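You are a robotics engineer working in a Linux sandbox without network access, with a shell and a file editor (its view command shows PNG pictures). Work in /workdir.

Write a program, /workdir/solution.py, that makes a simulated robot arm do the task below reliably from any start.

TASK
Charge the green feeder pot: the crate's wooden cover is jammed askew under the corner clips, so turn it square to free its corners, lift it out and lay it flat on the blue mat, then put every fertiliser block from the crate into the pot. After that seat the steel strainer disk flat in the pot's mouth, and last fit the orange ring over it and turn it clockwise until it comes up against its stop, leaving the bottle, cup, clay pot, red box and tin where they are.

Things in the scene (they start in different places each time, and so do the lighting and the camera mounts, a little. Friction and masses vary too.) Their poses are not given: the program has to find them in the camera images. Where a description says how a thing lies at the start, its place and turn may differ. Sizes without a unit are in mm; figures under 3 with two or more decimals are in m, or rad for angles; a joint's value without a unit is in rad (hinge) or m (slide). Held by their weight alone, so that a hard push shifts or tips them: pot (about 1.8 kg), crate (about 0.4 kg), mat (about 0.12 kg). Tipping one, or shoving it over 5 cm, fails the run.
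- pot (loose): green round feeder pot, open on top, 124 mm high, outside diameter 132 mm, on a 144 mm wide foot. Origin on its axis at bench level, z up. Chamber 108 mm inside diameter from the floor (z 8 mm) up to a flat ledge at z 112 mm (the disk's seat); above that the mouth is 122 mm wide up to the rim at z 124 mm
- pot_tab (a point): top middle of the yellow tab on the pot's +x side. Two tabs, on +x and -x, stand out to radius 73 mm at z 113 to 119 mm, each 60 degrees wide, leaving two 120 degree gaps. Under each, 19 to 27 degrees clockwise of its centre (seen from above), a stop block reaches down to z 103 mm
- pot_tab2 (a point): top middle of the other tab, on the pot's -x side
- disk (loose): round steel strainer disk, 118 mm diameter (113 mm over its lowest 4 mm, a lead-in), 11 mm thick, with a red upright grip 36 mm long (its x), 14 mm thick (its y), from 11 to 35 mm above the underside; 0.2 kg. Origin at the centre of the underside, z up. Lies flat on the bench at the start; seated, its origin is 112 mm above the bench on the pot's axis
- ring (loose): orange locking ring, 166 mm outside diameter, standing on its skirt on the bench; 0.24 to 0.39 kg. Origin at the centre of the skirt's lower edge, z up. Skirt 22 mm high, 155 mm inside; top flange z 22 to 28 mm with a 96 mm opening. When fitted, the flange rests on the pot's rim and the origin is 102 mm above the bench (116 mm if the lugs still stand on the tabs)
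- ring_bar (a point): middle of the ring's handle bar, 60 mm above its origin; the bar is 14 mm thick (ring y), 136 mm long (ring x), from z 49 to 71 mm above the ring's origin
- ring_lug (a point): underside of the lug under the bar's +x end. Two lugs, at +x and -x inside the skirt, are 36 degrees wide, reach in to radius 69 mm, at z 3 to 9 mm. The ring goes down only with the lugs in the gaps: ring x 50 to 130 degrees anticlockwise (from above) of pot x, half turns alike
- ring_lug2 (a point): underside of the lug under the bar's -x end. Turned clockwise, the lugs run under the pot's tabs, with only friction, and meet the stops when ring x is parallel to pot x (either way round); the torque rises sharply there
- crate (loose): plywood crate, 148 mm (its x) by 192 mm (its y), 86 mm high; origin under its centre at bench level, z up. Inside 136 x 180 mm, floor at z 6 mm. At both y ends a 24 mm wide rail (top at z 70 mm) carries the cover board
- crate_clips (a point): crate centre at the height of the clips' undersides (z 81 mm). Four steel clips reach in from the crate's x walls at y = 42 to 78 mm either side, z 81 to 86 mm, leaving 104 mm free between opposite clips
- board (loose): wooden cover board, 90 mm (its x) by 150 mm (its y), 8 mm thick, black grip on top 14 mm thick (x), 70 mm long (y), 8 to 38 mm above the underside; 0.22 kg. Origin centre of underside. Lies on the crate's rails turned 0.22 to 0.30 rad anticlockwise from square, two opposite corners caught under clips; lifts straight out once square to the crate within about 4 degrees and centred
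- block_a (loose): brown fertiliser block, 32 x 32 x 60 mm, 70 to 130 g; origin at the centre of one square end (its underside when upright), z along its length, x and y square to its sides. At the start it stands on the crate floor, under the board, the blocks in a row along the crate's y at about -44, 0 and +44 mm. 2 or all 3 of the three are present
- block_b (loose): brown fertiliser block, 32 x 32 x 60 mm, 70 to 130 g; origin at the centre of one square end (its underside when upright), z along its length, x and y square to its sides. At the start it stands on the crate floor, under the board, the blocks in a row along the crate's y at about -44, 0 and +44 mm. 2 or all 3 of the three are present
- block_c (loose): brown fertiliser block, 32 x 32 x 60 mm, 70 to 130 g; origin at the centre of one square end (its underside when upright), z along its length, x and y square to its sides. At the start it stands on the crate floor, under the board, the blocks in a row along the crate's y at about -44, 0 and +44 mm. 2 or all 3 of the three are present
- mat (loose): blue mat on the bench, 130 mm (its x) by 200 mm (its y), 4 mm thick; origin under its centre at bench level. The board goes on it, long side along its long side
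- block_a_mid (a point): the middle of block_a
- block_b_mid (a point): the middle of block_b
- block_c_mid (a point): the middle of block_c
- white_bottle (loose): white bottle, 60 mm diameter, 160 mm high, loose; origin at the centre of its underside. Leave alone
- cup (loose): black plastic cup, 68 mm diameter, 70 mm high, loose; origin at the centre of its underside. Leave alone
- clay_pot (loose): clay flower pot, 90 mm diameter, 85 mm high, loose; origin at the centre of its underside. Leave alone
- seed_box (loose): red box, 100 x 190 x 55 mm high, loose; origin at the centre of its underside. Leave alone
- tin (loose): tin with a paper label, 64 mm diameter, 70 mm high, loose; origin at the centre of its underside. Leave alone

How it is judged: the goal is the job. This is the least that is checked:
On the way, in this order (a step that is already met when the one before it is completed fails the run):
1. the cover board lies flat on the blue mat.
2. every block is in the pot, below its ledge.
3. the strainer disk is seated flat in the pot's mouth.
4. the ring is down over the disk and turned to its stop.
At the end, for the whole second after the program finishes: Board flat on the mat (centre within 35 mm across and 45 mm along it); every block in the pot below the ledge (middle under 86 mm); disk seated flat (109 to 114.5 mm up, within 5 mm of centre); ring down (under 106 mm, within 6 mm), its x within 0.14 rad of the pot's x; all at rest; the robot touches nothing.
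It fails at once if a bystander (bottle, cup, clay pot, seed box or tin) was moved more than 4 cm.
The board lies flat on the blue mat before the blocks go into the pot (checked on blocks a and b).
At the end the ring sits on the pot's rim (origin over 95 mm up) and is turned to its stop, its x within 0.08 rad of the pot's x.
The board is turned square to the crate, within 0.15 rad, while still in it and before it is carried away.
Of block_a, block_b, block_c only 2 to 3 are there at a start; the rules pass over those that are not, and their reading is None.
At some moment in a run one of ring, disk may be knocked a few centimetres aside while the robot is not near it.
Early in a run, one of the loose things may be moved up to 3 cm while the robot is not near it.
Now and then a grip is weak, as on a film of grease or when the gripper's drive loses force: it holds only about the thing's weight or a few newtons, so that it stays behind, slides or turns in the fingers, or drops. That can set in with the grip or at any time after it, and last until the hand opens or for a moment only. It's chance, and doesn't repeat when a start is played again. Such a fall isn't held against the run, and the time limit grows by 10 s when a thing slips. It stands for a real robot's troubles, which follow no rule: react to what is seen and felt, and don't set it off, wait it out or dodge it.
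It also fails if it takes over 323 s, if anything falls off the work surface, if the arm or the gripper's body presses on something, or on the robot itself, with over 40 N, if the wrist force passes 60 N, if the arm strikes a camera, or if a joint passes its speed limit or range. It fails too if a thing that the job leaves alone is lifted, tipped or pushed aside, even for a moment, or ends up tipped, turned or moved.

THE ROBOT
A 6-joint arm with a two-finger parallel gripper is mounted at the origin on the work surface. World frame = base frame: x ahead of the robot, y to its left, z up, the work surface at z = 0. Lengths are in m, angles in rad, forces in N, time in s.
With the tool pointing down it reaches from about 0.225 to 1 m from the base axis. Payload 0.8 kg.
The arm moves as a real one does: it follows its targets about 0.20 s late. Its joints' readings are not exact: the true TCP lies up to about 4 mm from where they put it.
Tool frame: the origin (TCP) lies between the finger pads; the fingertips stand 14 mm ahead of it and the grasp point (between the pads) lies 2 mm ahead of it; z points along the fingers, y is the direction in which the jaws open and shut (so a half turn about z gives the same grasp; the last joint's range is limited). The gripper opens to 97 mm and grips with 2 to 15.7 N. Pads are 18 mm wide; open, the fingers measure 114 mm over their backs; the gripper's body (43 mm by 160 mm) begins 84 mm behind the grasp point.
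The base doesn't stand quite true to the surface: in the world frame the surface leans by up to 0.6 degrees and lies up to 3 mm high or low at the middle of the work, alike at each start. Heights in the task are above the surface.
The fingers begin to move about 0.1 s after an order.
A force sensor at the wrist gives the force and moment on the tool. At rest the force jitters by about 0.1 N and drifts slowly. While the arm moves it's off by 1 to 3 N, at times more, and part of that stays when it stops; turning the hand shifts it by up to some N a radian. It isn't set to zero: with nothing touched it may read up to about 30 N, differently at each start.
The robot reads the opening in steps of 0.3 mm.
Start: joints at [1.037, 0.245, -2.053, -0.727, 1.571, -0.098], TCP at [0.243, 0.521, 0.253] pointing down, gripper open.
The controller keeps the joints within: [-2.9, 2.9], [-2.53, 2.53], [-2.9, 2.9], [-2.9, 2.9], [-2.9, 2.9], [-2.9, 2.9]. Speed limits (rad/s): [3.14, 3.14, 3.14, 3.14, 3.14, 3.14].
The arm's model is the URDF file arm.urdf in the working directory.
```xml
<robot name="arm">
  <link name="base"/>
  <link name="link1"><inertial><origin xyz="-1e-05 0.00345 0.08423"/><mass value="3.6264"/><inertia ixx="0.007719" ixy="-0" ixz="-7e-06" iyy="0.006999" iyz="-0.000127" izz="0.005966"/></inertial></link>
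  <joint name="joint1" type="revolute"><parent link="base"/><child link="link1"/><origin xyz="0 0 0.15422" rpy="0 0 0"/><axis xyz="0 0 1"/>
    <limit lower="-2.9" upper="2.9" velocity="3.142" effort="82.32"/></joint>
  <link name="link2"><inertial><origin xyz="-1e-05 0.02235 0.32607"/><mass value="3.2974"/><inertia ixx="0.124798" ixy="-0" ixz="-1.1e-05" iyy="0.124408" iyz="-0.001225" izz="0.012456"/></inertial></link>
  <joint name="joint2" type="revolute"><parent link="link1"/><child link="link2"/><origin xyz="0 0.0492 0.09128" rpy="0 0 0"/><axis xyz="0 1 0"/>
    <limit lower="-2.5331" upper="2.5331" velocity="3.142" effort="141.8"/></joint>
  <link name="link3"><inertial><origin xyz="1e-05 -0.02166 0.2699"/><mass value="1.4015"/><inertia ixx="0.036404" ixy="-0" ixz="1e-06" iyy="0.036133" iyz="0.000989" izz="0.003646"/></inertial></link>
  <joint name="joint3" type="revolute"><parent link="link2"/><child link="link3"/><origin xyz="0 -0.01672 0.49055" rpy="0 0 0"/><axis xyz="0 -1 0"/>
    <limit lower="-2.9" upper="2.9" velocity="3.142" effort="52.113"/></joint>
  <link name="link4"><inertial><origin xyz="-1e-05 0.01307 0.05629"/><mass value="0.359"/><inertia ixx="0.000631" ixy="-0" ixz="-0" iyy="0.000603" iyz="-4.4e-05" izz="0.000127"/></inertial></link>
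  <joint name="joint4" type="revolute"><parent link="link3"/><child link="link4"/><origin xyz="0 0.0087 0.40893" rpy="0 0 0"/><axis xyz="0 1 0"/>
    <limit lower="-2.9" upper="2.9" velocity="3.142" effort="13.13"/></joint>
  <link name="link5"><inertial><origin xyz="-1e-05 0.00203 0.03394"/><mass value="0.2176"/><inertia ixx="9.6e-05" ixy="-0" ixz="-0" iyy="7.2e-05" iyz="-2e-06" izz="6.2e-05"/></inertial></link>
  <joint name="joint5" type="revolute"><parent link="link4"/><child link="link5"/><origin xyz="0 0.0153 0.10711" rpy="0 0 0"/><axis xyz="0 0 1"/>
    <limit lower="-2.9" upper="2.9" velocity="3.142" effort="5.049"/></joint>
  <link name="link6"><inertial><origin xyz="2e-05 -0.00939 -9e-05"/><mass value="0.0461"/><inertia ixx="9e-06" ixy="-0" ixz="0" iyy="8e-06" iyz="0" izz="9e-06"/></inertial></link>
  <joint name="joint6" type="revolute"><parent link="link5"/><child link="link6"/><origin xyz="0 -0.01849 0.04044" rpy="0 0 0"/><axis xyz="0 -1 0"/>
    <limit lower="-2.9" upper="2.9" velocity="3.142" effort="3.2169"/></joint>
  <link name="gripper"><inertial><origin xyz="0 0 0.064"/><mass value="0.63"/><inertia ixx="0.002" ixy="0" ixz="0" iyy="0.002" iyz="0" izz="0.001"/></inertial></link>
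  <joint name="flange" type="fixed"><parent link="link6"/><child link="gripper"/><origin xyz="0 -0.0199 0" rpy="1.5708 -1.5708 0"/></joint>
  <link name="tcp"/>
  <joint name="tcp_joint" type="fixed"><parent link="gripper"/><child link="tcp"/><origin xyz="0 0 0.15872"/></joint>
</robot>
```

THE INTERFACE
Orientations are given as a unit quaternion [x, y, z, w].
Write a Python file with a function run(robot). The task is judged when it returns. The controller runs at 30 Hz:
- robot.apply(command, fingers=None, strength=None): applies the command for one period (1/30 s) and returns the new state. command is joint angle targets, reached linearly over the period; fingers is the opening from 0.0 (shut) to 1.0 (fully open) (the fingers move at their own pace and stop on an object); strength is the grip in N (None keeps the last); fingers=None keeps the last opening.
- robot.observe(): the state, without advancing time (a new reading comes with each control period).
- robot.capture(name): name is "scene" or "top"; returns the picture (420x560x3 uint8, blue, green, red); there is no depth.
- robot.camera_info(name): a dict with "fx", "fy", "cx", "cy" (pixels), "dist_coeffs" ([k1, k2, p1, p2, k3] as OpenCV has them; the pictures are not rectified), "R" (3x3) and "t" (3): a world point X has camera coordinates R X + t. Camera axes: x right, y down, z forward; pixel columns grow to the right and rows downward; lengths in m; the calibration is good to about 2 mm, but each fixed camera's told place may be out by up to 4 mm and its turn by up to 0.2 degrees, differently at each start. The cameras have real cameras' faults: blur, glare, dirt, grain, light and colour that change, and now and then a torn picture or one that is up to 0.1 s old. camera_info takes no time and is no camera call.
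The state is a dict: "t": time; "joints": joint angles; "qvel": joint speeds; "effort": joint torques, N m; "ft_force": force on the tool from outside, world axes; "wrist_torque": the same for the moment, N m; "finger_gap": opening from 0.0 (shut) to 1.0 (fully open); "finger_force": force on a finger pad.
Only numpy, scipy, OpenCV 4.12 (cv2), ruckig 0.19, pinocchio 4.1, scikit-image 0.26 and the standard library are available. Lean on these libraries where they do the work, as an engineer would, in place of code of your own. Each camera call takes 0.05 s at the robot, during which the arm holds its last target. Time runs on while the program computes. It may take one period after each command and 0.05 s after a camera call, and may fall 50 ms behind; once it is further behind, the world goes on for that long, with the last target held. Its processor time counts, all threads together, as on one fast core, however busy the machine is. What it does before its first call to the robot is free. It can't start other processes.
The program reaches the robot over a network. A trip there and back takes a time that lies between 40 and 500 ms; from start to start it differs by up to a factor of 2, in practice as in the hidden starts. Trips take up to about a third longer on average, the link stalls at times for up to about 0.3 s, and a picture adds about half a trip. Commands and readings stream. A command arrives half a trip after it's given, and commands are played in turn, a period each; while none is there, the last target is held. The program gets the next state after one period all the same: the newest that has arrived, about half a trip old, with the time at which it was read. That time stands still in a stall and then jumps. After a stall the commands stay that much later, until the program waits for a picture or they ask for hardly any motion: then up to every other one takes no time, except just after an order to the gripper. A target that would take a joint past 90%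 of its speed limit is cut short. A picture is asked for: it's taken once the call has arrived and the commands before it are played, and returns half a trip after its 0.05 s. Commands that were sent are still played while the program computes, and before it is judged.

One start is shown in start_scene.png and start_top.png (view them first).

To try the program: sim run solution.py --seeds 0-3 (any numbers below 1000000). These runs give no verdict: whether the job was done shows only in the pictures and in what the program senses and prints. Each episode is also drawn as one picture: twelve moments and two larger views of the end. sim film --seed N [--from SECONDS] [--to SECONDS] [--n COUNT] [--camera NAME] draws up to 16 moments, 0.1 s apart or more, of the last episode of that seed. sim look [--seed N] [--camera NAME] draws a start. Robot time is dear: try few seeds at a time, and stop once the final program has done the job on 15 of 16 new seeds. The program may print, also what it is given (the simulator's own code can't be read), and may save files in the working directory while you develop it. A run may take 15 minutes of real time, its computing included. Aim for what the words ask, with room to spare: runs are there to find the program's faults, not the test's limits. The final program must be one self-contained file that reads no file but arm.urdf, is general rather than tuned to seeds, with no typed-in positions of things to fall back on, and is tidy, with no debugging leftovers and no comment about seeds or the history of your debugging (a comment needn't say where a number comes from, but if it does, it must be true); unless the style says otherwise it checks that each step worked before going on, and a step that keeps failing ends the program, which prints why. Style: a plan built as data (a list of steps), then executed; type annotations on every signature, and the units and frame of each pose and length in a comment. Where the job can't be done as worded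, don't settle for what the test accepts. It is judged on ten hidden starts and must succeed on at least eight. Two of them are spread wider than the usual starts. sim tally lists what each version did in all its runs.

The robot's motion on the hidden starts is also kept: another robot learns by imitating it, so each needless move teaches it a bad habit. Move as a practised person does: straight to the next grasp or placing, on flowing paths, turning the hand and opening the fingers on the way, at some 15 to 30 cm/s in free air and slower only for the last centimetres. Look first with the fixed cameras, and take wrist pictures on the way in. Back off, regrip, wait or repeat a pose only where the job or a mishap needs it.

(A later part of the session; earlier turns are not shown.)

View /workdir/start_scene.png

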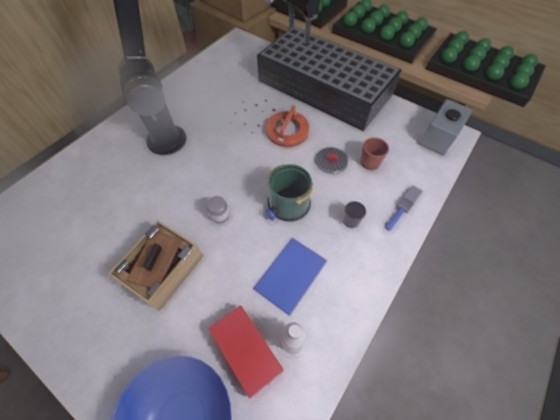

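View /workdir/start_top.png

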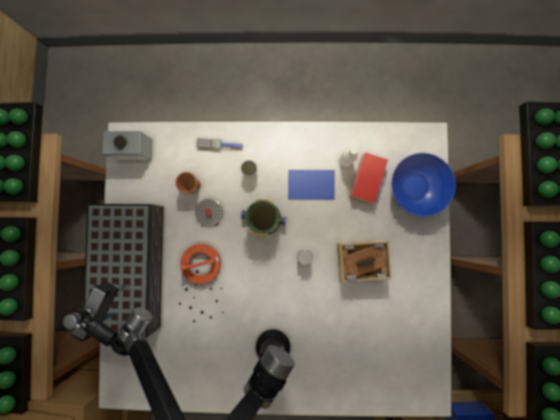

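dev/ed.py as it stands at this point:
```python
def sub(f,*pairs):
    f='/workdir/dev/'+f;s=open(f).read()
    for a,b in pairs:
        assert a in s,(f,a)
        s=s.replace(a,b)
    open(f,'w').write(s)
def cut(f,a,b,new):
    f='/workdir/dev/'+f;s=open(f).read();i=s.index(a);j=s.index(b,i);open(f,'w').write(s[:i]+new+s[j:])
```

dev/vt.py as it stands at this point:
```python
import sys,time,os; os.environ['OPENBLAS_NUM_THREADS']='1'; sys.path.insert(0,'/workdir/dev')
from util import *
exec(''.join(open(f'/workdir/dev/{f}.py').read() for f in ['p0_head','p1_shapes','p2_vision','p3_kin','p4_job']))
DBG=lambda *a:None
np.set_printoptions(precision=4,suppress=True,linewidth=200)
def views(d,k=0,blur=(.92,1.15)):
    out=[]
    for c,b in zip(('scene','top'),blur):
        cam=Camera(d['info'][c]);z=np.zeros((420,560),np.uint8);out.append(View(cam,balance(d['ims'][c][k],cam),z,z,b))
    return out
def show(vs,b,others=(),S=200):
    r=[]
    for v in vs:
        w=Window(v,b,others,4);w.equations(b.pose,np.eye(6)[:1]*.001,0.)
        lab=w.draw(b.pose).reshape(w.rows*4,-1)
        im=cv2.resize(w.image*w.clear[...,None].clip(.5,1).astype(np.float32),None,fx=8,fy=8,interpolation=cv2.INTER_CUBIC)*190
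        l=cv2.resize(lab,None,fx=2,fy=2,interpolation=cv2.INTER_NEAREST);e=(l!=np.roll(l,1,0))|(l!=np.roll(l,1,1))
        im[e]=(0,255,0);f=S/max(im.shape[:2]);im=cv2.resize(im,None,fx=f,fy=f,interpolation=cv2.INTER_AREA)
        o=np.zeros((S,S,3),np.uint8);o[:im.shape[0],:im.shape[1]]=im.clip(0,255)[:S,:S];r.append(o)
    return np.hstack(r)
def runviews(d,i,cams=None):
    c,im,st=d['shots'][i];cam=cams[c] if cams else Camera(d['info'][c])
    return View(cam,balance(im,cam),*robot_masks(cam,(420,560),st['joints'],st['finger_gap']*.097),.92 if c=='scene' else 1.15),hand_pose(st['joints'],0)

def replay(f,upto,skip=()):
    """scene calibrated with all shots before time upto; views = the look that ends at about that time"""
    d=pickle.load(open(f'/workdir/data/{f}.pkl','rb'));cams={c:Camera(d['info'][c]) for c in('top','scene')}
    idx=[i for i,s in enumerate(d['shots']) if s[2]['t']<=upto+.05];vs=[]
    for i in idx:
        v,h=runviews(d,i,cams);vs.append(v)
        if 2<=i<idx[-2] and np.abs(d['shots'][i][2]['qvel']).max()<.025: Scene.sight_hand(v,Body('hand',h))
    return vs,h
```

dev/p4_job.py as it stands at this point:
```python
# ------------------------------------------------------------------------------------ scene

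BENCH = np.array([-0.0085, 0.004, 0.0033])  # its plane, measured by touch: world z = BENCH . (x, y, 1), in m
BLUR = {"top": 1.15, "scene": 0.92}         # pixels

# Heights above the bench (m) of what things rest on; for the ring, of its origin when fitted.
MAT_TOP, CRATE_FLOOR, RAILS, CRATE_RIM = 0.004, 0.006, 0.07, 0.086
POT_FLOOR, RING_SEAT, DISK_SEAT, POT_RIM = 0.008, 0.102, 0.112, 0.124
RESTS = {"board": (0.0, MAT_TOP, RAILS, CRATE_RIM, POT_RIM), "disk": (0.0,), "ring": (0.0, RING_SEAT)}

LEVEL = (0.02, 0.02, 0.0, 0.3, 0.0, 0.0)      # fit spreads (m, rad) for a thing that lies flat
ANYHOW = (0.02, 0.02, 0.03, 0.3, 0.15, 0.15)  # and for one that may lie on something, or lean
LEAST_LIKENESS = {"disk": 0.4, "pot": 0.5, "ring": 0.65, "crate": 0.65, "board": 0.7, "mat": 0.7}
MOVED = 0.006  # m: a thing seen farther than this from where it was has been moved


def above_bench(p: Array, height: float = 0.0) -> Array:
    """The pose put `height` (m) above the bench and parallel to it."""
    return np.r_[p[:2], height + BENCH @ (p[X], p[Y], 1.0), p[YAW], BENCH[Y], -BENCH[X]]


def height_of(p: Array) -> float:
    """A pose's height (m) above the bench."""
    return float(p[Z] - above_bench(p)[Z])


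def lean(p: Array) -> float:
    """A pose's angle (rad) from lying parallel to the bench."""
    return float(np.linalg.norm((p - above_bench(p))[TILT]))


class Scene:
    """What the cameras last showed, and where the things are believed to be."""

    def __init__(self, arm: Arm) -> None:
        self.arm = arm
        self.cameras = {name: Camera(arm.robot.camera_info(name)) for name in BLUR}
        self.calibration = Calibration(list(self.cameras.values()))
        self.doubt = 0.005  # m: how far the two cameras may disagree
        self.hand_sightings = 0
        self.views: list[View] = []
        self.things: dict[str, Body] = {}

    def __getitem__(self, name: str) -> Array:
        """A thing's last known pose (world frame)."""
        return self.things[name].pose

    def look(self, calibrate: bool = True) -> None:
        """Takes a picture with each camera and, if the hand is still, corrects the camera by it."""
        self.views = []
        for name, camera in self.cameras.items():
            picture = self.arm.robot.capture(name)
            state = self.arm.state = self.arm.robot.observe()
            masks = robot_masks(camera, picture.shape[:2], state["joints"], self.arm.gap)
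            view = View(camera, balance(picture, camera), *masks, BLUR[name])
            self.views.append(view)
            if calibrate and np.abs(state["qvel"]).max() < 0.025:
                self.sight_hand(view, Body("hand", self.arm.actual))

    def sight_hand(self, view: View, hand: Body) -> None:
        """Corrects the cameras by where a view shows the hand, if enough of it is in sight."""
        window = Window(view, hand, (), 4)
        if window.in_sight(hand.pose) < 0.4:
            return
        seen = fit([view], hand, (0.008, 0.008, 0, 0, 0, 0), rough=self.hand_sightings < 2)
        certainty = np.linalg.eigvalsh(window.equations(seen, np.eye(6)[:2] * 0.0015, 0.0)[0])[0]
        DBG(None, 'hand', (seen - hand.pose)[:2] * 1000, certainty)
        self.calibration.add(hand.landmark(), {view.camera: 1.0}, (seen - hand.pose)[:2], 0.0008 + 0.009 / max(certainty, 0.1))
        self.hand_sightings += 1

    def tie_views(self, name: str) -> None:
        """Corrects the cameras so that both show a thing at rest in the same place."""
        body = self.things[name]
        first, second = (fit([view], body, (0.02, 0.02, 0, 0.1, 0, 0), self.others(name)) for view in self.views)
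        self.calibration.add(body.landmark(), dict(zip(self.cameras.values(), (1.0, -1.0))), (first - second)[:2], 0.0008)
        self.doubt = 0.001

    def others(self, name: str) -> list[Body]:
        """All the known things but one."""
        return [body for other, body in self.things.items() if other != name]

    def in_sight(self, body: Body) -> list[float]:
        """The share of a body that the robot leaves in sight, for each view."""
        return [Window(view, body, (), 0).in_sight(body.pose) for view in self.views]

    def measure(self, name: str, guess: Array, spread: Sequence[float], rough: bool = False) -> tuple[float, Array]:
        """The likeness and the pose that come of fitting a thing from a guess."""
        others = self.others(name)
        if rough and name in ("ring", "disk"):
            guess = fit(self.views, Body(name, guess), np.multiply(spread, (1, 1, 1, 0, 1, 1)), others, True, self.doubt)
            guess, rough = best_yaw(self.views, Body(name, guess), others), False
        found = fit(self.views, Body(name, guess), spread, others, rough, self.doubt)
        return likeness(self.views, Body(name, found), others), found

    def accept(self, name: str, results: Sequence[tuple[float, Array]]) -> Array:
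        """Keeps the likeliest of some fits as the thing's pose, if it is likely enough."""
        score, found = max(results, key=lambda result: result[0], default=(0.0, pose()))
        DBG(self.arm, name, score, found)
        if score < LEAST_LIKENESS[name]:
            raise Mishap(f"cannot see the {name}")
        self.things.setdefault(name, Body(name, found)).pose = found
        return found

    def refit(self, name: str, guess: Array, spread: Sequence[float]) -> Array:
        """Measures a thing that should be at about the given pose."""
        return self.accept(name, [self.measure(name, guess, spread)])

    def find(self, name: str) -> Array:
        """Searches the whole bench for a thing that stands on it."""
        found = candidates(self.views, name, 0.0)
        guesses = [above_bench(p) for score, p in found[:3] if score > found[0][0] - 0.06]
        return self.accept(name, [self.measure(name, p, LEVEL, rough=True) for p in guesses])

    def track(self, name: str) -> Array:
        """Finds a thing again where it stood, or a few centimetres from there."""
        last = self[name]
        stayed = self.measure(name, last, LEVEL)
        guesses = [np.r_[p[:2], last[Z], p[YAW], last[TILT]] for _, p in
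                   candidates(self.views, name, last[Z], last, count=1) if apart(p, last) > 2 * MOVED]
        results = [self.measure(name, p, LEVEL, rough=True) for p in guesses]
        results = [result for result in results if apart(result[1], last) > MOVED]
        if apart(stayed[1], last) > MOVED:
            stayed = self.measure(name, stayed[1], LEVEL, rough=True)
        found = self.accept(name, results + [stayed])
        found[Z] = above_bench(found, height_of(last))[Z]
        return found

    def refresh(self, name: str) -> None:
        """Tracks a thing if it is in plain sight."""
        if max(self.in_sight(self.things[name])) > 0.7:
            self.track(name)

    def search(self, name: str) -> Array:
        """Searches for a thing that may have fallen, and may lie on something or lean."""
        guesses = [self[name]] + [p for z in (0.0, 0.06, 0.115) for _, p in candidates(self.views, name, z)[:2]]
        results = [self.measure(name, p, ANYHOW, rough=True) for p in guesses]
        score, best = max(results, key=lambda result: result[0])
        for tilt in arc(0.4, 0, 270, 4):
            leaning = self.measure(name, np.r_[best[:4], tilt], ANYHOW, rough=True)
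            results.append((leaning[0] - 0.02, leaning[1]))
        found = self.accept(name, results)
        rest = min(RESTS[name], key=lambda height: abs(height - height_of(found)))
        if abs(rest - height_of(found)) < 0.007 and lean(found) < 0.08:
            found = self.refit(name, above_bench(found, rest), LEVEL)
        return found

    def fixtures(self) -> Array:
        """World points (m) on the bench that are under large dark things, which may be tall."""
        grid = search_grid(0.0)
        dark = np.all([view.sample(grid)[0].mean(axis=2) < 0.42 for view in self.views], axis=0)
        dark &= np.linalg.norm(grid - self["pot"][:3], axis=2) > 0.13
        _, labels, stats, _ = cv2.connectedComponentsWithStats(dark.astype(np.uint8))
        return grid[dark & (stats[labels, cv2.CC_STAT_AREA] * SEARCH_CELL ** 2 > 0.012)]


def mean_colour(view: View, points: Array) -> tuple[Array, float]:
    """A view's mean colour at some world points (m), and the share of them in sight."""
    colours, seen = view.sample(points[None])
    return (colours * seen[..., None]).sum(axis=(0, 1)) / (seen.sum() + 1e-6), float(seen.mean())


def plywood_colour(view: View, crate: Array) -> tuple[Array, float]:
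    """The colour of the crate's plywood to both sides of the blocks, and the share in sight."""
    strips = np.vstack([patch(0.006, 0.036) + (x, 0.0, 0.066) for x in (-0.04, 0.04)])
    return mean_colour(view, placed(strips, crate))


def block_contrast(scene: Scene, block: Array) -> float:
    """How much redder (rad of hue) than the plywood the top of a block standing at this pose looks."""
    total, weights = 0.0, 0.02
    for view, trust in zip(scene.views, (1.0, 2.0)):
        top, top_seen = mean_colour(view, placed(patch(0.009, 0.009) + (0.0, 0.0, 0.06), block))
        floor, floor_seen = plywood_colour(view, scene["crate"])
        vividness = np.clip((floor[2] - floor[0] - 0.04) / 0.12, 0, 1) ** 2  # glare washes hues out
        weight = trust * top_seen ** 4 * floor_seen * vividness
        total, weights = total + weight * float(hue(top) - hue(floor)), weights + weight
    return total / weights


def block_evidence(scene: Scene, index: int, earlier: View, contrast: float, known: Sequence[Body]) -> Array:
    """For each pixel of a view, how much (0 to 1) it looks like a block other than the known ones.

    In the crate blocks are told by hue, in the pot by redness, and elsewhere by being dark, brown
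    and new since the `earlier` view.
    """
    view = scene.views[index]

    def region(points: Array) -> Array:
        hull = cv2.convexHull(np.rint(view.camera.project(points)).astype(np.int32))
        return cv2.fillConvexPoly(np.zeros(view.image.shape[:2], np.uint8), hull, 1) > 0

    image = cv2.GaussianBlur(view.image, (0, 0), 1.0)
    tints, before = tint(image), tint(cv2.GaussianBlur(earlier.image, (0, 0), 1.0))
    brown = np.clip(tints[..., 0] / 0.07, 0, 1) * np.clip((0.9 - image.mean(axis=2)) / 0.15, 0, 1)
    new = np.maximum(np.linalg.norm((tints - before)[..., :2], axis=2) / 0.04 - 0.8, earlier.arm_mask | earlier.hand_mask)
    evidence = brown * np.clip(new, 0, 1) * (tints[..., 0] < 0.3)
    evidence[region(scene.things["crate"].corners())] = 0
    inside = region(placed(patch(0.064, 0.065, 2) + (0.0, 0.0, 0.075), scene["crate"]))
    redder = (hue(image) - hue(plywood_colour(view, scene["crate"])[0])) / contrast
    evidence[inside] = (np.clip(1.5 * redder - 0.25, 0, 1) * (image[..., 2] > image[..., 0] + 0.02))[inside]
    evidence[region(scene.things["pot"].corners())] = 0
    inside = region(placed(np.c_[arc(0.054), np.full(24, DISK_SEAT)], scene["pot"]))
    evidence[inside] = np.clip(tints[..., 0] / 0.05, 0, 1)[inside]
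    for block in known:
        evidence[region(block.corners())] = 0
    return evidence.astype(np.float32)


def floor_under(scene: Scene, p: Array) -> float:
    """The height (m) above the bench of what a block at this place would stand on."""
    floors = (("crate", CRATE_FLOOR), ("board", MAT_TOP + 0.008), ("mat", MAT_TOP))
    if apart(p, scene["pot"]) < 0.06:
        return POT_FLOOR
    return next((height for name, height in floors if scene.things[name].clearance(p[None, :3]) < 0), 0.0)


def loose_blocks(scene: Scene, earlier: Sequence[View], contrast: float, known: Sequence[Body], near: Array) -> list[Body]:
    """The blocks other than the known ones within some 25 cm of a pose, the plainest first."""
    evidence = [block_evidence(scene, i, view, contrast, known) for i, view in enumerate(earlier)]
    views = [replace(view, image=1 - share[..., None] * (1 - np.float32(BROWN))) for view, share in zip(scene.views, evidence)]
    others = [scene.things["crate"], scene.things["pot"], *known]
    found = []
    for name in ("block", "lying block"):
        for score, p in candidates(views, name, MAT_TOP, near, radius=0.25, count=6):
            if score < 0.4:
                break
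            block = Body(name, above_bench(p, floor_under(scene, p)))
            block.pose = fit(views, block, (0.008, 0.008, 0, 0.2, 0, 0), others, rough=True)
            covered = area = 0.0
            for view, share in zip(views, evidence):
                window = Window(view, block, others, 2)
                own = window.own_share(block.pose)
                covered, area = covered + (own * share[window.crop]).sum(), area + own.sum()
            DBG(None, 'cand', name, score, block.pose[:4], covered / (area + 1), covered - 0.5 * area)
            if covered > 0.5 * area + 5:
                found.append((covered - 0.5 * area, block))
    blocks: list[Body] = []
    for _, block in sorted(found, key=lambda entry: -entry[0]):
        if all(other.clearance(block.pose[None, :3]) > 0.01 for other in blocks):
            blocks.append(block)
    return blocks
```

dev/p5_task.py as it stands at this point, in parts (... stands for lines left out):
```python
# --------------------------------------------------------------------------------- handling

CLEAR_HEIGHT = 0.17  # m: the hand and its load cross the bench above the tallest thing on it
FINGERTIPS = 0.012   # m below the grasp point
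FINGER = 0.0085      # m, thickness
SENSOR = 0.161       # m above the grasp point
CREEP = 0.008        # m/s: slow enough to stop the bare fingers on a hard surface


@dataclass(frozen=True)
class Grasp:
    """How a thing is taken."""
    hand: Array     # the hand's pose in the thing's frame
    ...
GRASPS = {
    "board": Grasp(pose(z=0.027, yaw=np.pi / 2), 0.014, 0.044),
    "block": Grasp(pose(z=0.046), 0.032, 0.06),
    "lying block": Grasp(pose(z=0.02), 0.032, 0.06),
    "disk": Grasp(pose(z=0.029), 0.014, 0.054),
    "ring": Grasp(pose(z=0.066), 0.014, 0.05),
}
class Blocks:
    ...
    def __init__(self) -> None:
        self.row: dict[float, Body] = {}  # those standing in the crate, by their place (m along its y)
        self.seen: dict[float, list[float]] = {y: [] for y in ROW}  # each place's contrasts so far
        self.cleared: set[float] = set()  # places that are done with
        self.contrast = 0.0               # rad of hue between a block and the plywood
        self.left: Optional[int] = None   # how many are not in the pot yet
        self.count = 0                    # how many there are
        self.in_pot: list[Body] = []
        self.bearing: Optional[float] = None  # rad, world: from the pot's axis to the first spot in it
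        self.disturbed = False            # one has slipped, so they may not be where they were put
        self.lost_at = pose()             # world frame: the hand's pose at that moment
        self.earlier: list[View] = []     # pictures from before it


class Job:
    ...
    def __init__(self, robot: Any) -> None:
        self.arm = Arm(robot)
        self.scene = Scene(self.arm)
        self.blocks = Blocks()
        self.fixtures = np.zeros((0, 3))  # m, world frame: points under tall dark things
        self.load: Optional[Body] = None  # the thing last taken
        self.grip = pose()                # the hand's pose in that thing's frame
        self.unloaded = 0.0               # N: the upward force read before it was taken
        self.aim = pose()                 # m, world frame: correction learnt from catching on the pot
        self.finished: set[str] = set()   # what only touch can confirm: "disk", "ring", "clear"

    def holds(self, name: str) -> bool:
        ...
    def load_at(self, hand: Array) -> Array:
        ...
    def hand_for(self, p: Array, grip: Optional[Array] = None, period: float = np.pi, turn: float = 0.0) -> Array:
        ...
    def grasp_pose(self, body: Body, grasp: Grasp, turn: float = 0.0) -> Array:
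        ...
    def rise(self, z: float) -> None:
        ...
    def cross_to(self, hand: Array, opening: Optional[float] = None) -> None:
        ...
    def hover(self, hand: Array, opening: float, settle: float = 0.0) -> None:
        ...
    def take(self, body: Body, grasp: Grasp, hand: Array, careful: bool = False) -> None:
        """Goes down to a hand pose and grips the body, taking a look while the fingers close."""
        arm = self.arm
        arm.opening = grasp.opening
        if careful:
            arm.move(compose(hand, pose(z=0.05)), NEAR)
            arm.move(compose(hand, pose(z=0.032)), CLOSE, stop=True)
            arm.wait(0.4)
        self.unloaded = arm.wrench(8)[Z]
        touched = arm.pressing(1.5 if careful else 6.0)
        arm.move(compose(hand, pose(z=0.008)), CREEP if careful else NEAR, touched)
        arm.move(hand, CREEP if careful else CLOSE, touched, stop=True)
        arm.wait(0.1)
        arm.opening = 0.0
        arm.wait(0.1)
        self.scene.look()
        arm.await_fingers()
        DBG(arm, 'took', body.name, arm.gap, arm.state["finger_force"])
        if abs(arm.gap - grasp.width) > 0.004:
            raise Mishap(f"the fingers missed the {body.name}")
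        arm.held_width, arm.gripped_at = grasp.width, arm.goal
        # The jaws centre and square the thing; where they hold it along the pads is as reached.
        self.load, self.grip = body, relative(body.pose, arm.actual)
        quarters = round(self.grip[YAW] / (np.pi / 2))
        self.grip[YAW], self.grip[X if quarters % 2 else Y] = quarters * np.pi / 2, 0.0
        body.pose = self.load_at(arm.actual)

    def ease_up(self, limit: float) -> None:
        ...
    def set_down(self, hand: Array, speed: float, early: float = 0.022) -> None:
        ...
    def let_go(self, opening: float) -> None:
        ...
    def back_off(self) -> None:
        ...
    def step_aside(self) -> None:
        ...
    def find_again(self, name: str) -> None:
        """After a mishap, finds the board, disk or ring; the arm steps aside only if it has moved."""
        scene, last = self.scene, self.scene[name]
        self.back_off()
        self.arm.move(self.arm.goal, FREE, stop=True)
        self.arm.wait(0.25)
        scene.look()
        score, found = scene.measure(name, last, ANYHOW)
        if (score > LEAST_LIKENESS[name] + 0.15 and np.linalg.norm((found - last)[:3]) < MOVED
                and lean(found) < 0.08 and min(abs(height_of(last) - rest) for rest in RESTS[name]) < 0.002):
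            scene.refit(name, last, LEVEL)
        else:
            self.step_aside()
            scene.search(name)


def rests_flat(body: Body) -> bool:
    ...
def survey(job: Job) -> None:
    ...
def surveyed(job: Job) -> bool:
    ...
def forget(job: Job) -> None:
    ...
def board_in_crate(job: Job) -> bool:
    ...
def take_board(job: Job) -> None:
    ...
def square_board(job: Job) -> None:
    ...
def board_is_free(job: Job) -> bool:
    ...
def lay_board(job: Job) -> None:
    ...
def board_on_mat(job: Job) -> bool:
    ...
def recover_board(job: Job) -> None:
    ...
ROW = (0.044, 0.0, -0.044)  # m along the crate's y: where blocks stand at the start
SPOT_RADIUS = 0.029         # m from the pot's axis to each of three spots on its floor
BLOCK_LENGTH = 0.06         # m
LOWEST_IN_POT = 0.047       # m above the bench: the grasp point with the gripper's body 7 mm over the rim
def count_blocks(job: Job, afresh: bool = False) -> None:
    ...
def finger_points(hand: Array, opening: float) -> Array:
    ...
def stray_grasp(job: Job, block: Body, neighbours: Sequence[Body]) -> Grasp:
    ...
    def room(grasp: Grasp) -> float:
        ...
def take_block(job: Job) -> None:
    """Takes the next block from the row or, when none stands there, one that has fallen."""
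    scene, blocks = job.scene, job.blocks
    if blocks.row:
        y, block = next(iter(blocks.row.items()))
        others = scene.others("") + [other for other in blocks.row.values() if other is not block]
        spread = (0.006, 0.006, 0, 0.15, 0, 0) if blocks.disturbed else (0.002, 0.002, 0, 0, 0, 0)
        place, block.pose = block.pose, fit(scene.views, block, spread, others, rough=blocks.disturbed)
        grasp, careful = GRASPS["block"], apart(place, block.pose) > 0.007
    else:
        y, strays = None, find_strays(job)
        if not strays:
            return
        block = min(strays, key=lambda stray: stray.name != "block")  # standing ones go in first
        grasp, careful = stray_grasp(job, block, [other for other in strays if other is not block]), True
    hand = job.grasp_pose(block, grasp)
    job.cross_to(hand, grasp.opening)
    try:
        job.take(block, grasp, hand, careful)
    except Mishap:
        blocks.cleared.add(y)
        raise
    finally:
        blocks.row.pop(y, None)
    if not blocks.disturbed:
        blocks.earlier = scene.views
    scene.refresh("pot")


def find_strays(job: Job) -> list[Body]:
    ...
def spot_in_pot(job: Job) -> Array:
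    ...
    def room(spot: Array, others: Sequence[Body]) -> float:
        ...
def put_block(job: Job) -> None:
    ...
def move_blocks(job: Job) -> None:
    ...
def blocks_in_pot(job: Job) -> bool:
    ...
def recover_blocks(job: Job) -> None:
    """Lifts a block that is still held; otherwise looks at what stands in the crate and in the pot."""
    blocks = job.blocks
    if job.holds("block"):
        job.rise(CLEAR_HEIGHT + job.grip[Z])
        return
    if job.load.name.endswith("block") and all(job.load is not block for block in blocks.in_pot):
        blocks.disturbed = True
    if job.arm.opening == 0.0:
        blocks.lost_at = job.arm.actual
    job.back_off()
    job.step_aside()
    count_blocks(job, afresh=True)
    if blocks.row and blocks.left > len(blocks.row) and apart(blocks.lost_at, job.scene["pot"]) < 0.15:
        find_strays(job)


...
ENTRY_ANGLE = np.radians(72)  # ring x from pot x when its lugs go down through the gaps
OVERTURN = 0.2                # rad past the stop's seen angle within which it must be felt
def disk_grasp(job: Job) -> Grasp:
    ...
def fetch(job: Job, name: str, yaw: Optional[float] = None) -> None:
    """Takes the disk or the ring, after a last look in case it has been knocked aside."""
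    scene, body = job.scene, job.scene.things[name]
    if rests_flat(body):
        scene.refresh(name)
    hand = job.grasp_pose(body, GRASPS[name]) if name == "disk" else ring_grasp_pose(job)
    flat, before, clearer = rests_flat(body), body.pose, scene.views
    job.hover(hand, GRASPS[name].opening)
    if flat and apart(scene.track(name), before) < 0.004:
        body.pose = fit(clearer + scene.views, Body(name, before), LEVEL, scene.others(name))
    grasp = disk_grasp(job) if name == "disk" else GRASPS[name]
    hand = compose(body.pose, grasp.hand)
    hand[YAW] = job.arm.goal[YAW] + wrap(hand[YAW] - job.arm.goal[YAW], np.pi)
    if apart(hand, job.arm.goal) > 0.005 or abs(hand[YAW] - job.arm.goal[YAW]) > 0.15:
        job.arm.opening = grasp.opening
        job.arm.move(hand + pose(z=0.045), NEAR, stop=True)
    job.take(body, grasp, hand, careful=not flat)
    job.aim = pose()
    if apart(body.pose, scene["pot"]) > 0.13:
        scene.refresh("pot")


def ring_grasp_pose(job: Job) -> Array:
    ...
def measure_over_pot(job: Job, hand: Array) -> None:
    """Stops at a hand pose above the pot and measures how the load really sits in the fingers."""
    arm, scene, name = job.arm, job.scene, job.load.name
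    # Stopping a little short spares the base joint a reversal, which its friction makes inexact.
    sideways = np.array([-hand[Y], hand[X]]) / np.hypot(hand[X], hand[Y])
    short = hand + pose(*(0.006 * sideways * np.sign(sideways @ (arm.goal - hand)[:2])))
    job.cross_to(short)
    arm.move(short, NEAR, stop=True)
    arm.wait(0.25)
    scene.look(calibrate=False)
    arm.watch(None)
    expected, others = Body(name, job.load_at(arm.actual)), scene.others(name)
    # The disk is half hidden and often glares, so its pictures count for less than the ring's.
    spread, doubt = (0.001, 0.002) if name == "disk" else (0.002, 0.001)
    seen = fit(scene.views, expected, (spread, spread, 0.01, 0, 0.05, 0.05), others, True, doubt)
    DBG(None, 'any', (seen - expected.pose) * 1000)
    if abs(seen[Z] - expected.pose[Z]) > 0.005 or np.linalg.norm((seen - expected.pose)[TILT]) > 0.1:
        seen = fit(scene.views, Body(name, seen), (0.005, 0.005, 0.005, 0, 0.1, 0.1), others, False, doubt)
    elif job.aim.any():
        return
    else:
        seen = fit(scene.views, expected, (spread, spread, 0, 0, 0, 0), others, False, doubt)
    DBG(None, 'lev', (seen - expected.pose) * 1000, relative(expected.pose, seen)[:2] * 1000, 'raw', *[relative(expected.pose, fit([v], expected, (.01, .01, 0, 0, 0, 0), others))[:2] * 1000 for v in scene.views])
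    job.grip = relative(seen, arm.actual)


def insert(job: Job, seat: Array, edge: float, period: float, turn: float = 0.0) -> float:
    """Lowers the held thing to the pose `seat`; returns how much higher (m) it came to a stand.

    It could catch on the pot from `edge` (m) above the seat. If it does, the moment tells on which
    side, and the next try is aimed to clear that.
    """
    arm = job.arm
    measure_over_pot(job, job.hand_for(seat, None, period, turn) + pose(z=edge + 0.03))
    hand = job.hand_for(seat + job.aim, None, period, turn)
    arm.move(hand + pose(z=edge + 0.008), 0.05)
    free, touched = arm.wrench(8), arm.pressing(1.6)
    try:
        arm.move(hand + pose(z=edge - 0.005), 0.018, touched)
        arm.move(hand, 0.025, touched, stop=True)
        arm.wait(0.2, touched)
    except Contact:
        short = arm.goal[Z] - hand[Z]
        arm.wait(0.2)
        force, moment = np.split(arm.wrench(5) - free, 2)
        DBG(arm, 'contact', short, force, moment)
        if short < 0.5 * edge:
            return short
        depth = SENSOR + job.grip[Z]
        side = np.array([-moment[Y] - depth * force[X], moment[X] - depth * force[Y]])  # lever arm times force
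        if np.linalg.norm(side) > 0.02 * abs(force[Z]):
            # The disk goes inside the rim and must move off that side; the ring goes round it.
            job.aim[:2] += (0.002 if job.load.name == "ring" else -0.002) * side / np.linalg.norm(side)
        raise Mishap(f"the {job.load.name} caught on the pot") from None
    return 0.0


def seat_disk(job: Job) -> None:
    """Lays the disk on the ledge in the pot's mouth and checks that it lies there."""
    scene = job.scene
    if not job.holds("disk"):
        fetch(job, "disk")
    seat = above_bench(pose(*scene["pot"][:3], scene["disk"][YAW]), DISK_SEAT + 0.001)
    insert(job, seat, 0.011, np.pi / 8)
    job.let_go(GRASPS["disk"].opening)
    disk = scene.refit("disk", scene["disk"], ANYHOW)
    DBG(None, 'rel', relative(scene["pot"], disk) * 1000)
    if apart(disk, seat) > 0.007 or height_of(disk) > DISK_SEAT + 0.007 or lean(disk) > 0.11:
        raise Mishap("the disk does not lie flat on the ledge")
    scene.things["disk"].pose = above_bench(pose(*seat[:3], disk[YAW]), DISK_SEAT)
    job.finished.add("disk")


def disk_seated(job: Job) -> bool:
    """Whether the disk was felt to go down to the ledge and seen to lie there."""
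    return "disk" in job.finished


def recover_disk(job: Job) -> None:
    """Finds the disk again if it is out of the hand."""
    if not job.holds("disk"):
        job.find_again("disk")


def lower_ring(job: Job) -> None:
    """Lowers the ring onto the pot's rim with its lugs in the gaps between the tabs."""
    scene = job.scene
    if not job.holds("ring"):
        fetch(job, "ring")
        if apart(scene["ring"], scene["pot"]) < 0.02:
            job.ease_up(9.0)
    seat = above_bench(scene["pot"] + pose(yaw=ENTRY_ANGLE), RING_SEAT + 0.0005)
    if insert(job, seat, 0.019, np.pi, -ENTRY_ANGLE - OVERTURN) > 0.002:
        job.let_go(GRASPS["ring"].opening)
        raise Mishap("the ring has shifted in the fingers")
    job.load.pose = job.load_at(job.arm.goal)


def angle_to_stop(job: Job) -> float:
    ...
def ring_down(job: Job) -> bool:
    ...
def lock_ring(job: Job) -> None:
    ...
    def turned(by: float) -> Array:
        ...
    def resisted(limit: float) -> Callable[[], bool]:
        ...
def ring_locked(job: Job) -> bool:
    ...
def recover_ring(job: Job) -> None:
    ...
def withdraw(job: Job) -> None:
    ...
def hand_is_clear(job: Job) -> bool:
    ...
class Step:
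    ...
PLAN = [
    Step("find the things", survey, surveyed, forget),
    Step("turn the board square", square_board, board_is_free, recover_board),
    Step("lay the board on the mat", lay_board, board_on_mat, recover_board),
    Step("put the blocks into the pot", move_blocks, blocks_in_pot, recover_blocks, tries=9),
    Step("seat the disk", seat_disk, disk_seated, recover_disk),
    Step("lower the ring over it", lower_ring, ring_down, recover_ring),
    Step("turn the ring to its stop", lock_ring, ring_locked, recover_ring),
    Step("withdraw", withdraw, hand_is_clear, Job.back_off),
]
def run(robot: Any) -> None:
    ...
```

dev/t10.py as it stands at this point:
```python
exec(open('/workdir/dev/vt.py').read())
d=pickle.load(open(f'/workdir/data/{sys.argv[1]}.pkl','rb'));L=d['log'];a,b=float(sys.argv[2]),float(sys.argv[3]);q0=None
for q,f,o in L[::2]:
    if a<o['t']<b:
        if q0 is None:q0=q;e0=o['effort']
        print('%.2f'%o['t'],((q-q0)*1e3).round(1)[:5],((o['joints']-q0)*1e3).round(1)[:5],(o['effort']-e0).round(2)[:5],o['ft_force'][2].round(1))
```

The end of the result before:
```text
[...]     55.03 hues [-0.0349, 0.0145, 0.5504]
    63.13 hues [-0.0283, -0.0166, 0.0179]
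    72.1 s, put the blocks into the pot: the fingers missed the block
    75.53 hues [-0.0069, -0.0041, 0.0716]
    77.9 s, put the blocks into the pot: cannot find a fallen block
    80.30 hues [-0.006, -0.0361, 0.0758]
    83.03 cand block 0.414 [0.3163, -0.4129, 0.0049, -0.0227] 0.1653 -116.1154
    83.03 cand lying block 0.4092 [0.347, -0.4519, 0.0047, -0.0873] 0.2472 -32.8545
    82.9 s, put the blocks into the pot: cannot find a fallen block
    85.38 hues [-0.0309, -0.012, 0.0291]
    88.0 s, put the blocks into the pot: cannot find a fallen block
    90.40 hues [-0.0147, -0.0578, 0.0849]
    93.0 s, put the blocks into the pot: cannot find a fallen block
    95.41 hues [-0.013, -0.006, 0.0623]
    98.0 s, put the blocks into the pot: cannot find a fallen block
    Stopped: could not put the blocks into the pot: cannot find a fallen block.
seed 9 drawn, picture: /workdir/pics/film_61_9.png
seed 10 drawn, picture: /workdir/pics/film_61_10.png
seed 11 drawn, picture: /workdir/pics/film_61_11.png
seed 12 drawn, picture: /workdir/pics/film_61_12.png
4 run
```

```bash
cd /workdir; python - <<'E'
import sys;sys.path.insert(0,'/workdir/dev')
from ed import *
sub('p4_job.py',('"disk": (0.0,), "ring"','"disk": (0.0, MAT_TOP), "ring"'))
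cut('p4_job.py','    def search(self','    def fixtures','''    def search(self, name: str, near: Array) -> Array:
        """Searches round a pose for a thing that may have fallen, and may lie on something or lean."""
        guesses = [p for z in (0.0, 0.06, 0.115) for _, p in candidates(self.views, name, z, near, 0.25)[:3]]
        if name == "disk":  # too plain for its height to be seen well: it is on the bench or on the pot
            guesses = [above_bench(p, POT_RIM - 0.003 if apart(p, self["pot"]) < 0.09 else 0.0) for p in guesses
                       if apart(p, self["ring"]) > 0.09]
        spread = LEVEL if name == "disk" else ANYHOW
        results = [self.measure(name, p, spread, rough=True) for p in [self[name]] + guesses]
        best = max(results, key=lambda result: result[0])[1]
        for tilt in arc(0.4, 0, 270, 4) if name != "disk" or height_of(best) < 0.06 else ():
            score, leaning = self.measure(name, np.r_[best[:4], tilt], ANYHOW, rough=True)
            if 0.15 < lean(leaning) < 0.9:
                results.append((score - (0.1 if name == "disk" else 0.02), leaning))
        lowest = [height_of(np.r_[p[:2], Body(name, p).corners()[:, Z].min(), p[3:]]) for _, p in results]
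        found = self.accept(name, [result for result, low in zip(results, lowest) if low > -0.012])
        rest = min(RESTS[name], key=lambda height: abs(height - height_of(found)))
        if abs(rest - height_of(found)) < 0.008 and lean(found) < 0.1:
            found = self.refit(name, above_bench(found, rest), LEVEL)
        return found

''')
sub('p5_task.py',
("scene.search(name)","scene.search(name, lost_at)"),
("scene, last = self.scene, self.scene[name]\n","scene, last, lost_at = self.scene, self.scene[name], self.arm.goal\n"),
('''        score, found = scene.measure(name, last, ANYHOW)
        if (score > LEAST_LIKENESS[name] + 0.15 and np.linalg.norm((found - last)[:3]) < MOVED
                and lean(found) < 0.08 and min(abs(height_of(last) - rest) for rest in RESTS[name]) < 0.002):
            scene.refit(name, last, LEVEL)
        else:
''','''        score, found = scene.measure(name, last, LEVEL)
        if rests_flat(scene.things[name]) and score > LEAST_LIKENESS[name] + 0.15 and apart(found, last) < MOVED:
            scene.things[name].pose = found
        else:
'''),
('''            arm.move(compose(hand, pose(z=0.05)), NEAR)
            arm.move(compose(hand, pose(z=0.032)), CLOSE, stop=True)
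''','''            arm.move(compose(hand, pose(z=0.06)), NEAR)
            arm.move(compose(hand, pose(z=0.038)), CLOSE, stop=True)
'''),("CREEP = 0.008 ","CREEP = 0.007 "),
('''    try:
        job.take(block, grasp, hand, careful)
    except Mishap:
        blocks.cleared.add(y)
        raise
    finally:
        blocks.row.pop(y, None)
''','''    blocks.row.pop(y, None)
    blocks.cleared.add(y)
    blocks.taken_from = None
    job.take(block, grasp, hand, careful)
    blocks.taken_from = y
'''),
("        self.contrast = 0.0 ","        self.taken_from: Optional[float] = None  # the place of the one in the hand\n        self.contrast = 0.0 "),
('''    if job.load.name.endswith("block") and all(job.load is not block for block in blocks.in_pot):
        blocks.disturbed = True
''','''    if job.load.name.endswith("block") and all(job.load is not block for block in blocks.in_pot):
        blocks.disturbed = True
        blocks.cleared.discard(blocks.taken_from)
'''),
('''    if flat and apart(scene.track(name), before) < 0.004:
        body.pose = fit(clearer + scene.views, Body(name, before), LEVEL, scene.others(name))
''','''    if flat and apart(scene.track(name), before) < MOVED and in_plain_sight:
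        body.pose = fit(clearer, Body(name, before), LEVEL, scene.others(name))
'''),
("    flat, before, clearer = rests_flat(body), body.pose, scene.views\n","    flat, before, clearer = rests_flat(body), body.pose, scene.views\n    in_plain_sight = max(scene.in_sight(body)) > 0.9\n"),
('''    arm.move(hand + pose(z=edge + 0.008), 0.05)
    free, touched = arm.wrench(8), arm.pressing(1.6)
    try:
        arm.move(hand + pose(z=edge - 0.005), 0.018, touched)
''','''    arm.move(hand + pose(z=edge + 0.012), 0.06)
    free, touched = arm.wrench(8), arm.pressing(1.6)
    try:
        arm.move(hand + pose(z=edge + 0.003), 0.025, touched)
        arm.move(hand + pose(z=edge - 0.004), 0.009, touched)
'''),("if short < 0.5 * edge:","if short < min(edge - 0.002, 0.009):"),("pose(z=edge + 0.03))","pose(z=edge + 0.033))"),
("insert(job, seat, 0.019, np.pi","insert(job, seat, 0.0185, np.pi"),
)
cut('p5_task.py','    expected, others = Body(name','def insert','''    expected, others = Body(name, job.load_at(arm.actual)), scene.others(name)
    # From above the hand hides most of the disk, and what shows is too plain to tell a lean by.
    views, tilt = (scene.views[1:], 0.0) if name == "disk" else (scene.views, 0.08)
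    seen = fit(views, expected, (0.0015, 0.0015, 0.012, 0, tilt, tilt), others, rough=True)
    shift = seen - expected.pose
    DBG(None, 'any', shift * 1000)
    if not -0.004 < shift[Z] < (0.004 if job.aim.any() else np.inf) or np.linalg.norm(shift[TILT]) > 0.06:
        seen = fit(views, Body(name, seen), (0.002, 0.002, 0.005, 0, tilt, tilt), others)
    else:
        seen = fit(views, expected, (0.002, 0.002, 0, 0, 0, 0), others)
    DBG(None, 'lev', (seen - expected.pose) * 1000, relative(expected.pose, seen)[:2] * 1000, 'raw', *[relative(expected.pose, fit([v], expected, (.01, .01, 0, 0, 0, 0), others))[:2] * 1000 for v in scene.views])
    job.grip = relative(seen, arm.actual)


''')
cut('p5_task.py','def seat_disk','def disk_seated','''def feel_disk(job: Job) -> None:
    """Touches the top of the disk's grip with the shut fingers, to learn how high it lies on the pot."""
    arm, disk = job.arm, job.scene.things["disk"]
    tip_to_origin = FINGERTIPS + 0.035
    hand = above_bench(job.grasp_pose(disk, GRASPS["disk"]), POT_RIM + tip_to_origin + 0.005)
    job.cross_to(hand)
    arm.move(hand, NEAR, stop=True)
    arm.opening = 0.002
    arm.wait(0.6)
    try:
        arm.move(above_bench(hand, DISK_SEAT + tip_to_origin - 0.004), 0.005, arm.pressing(1.5), stop=True)
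        raise Mishap("the disk is not where it was seen")
    except Contact:
        height = height_of(arm.goal) - tip_to_origin
    DBG(None, 'felt', height)
    arm.move(hand, NEAR, stop=True)
    disk.pose = above_bench(disk.pose, height)
    if height < DISK_SEAT + 0.002:
        note_seated(job)


def note_seated(job: Job) -> None:
    """Records that the disk lies on the ledge."""
    disk = job.scene.things["disk"]
    disk.pose = above_bench(pose(*job.scene["pot"][:3], disk.pose[YAW]), DISK_SEAT)
    job.finished.add("disk")


def seat_disk(job: Job) -> None:
    """Lays the disk on the ledge in the pot's mouth and checks that it lies there."""
    scene = job.scene
    if not job.holds("disk"):
        fetch(job, "disk")
    seat = above_bench(pose(*scene["pot"][:3], scene["disk"][YAW]), DISK_SEAT + 0.001)
    short = insert(job, seat, 0.007, np.pi / 8)
    job.let_go(GRASPS["disk"].opening)
    score, seen = scene.measure("disk", above_bench(scene["disk"], DISK_SEAT), LEVEL)
    DBG(None, 'rel', score, relative(scene["pot"], seen)[:2] * 1000)
    if apart(seen, seat) > 0.008:
        raise Mishap("the disk does not lie in the pot's mouth")
    if short > 0.0015 or job.slid:
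        feel_disk(job)
    else:
        note_seated(job)


''')
sub('p5_task.py',('''        job.find_again("disk")
''','''        job.find_again("disk")
        if apart(job.scene["disk"], job.scene["pot"]) < 0.045:
            feel_disk(job)
'''),
('''        seen = fit(views, Body(name, seen), (0.002''','''        job.slid = True
        seen = fit(views, Body(name, seen), (0.002'''),("    job.aim = pose()\n","    job.aim, job.slid = pose(), False\n"),
("        self.finished:","        self.slid = False                 # the load has shifted in the fingers\n        self.finished:"),
('''    job.hover(hand, GRASPS[name].opening)
''','''    job.hover(hand, GRASPS[name].opening)
'''),("        raise Mishap(f\"the {job.load.name} caught on the pot\")","        job.slid = True\n        raise Mishap(f\"the {job.load.name} caught on the pot\")"),
("(0.004 if job.aim.any() else np.inf)","(0.004 if job.slid else np.inf)"))
s=open('dev/vt.py').read();i=s.index('def replay');open('dev/vt.py','w').write(s[:i]+'''
class _A: pass
def replay(f,upto):
    """scene after the survey, calibrated with all looks up to a time; its views are the last of them"""
    d=pickle.load(open(f'/workdir/data/{f}.pkl','rb'));a=_A();a.robot=_A();a.robot.camera_info=lambda c:d['info'][c];sc=Scene(a);sc.hist=[]
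    for i in range(0,len(d['shots'])-1,2):
        if d['shots'][i+1][2]['t']>upto+.05: break
        (a,_),(b,h)=runviews(d,i,sc.cameras),runviews(d,i+1,sc.cameras);sc.views=[a,b];sc.hist.append((d['shots'][i+1][2],sc.views,h))
        if i==0:
            for n in('pot','mat','crate'):sc.find(n)
            sc.refit("board", compose(sc["crate"], pose(z=RAILS, yaw=0.26)), LEVEL)
            for n in('pot','mat','crate'):sc.tie_views(n)
            sc.find('ring');sc.tie_views('ring');sc.find('disk')
        else:
            for k,v in enumerate(sc.views):
                st=d['shots'][i+k][2]
                if np.abs(st['qvel']).max()<.025: sc.sight_hand(v,Body('hand',hand_pose(st['joints'],0)))
    return sc,h
''')
E
cat > dev/t18.py <<'E'
exec(open('/workdir/dev/vt.py').read())
for f,t in [('f10',68.8),('f11',61.1),('f11',72.6),('f11',93.4)]:
    sc,h=replay(f,t);sc.track('pot')
    if f=='f10': sc.track('ring')
    t0=time.process_time();p=sc.search('disk',sc['pot']);print(f,t,relative(sc['pot'],p),likeness(sc.views,sc.things['disk'],sc.others('disk')),time.process_time()-t0)
E
python dev/t18.py; sim film --seed 10 --from 62 --to 66 --n 4
```

```text
picture: /workdir/pics/part_1_10.png
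Traceback (most recent call last):
  File "/workdir/dev/t18.py", line 3, in <module>
    sc,h=replay(f,t);sc.track('pot')
                     ~~~~~~~~^^^^^^^
  File "<string>", line 907, in track
  File "<string>", line 883, in accept
Mishap: cannot see the pot
```

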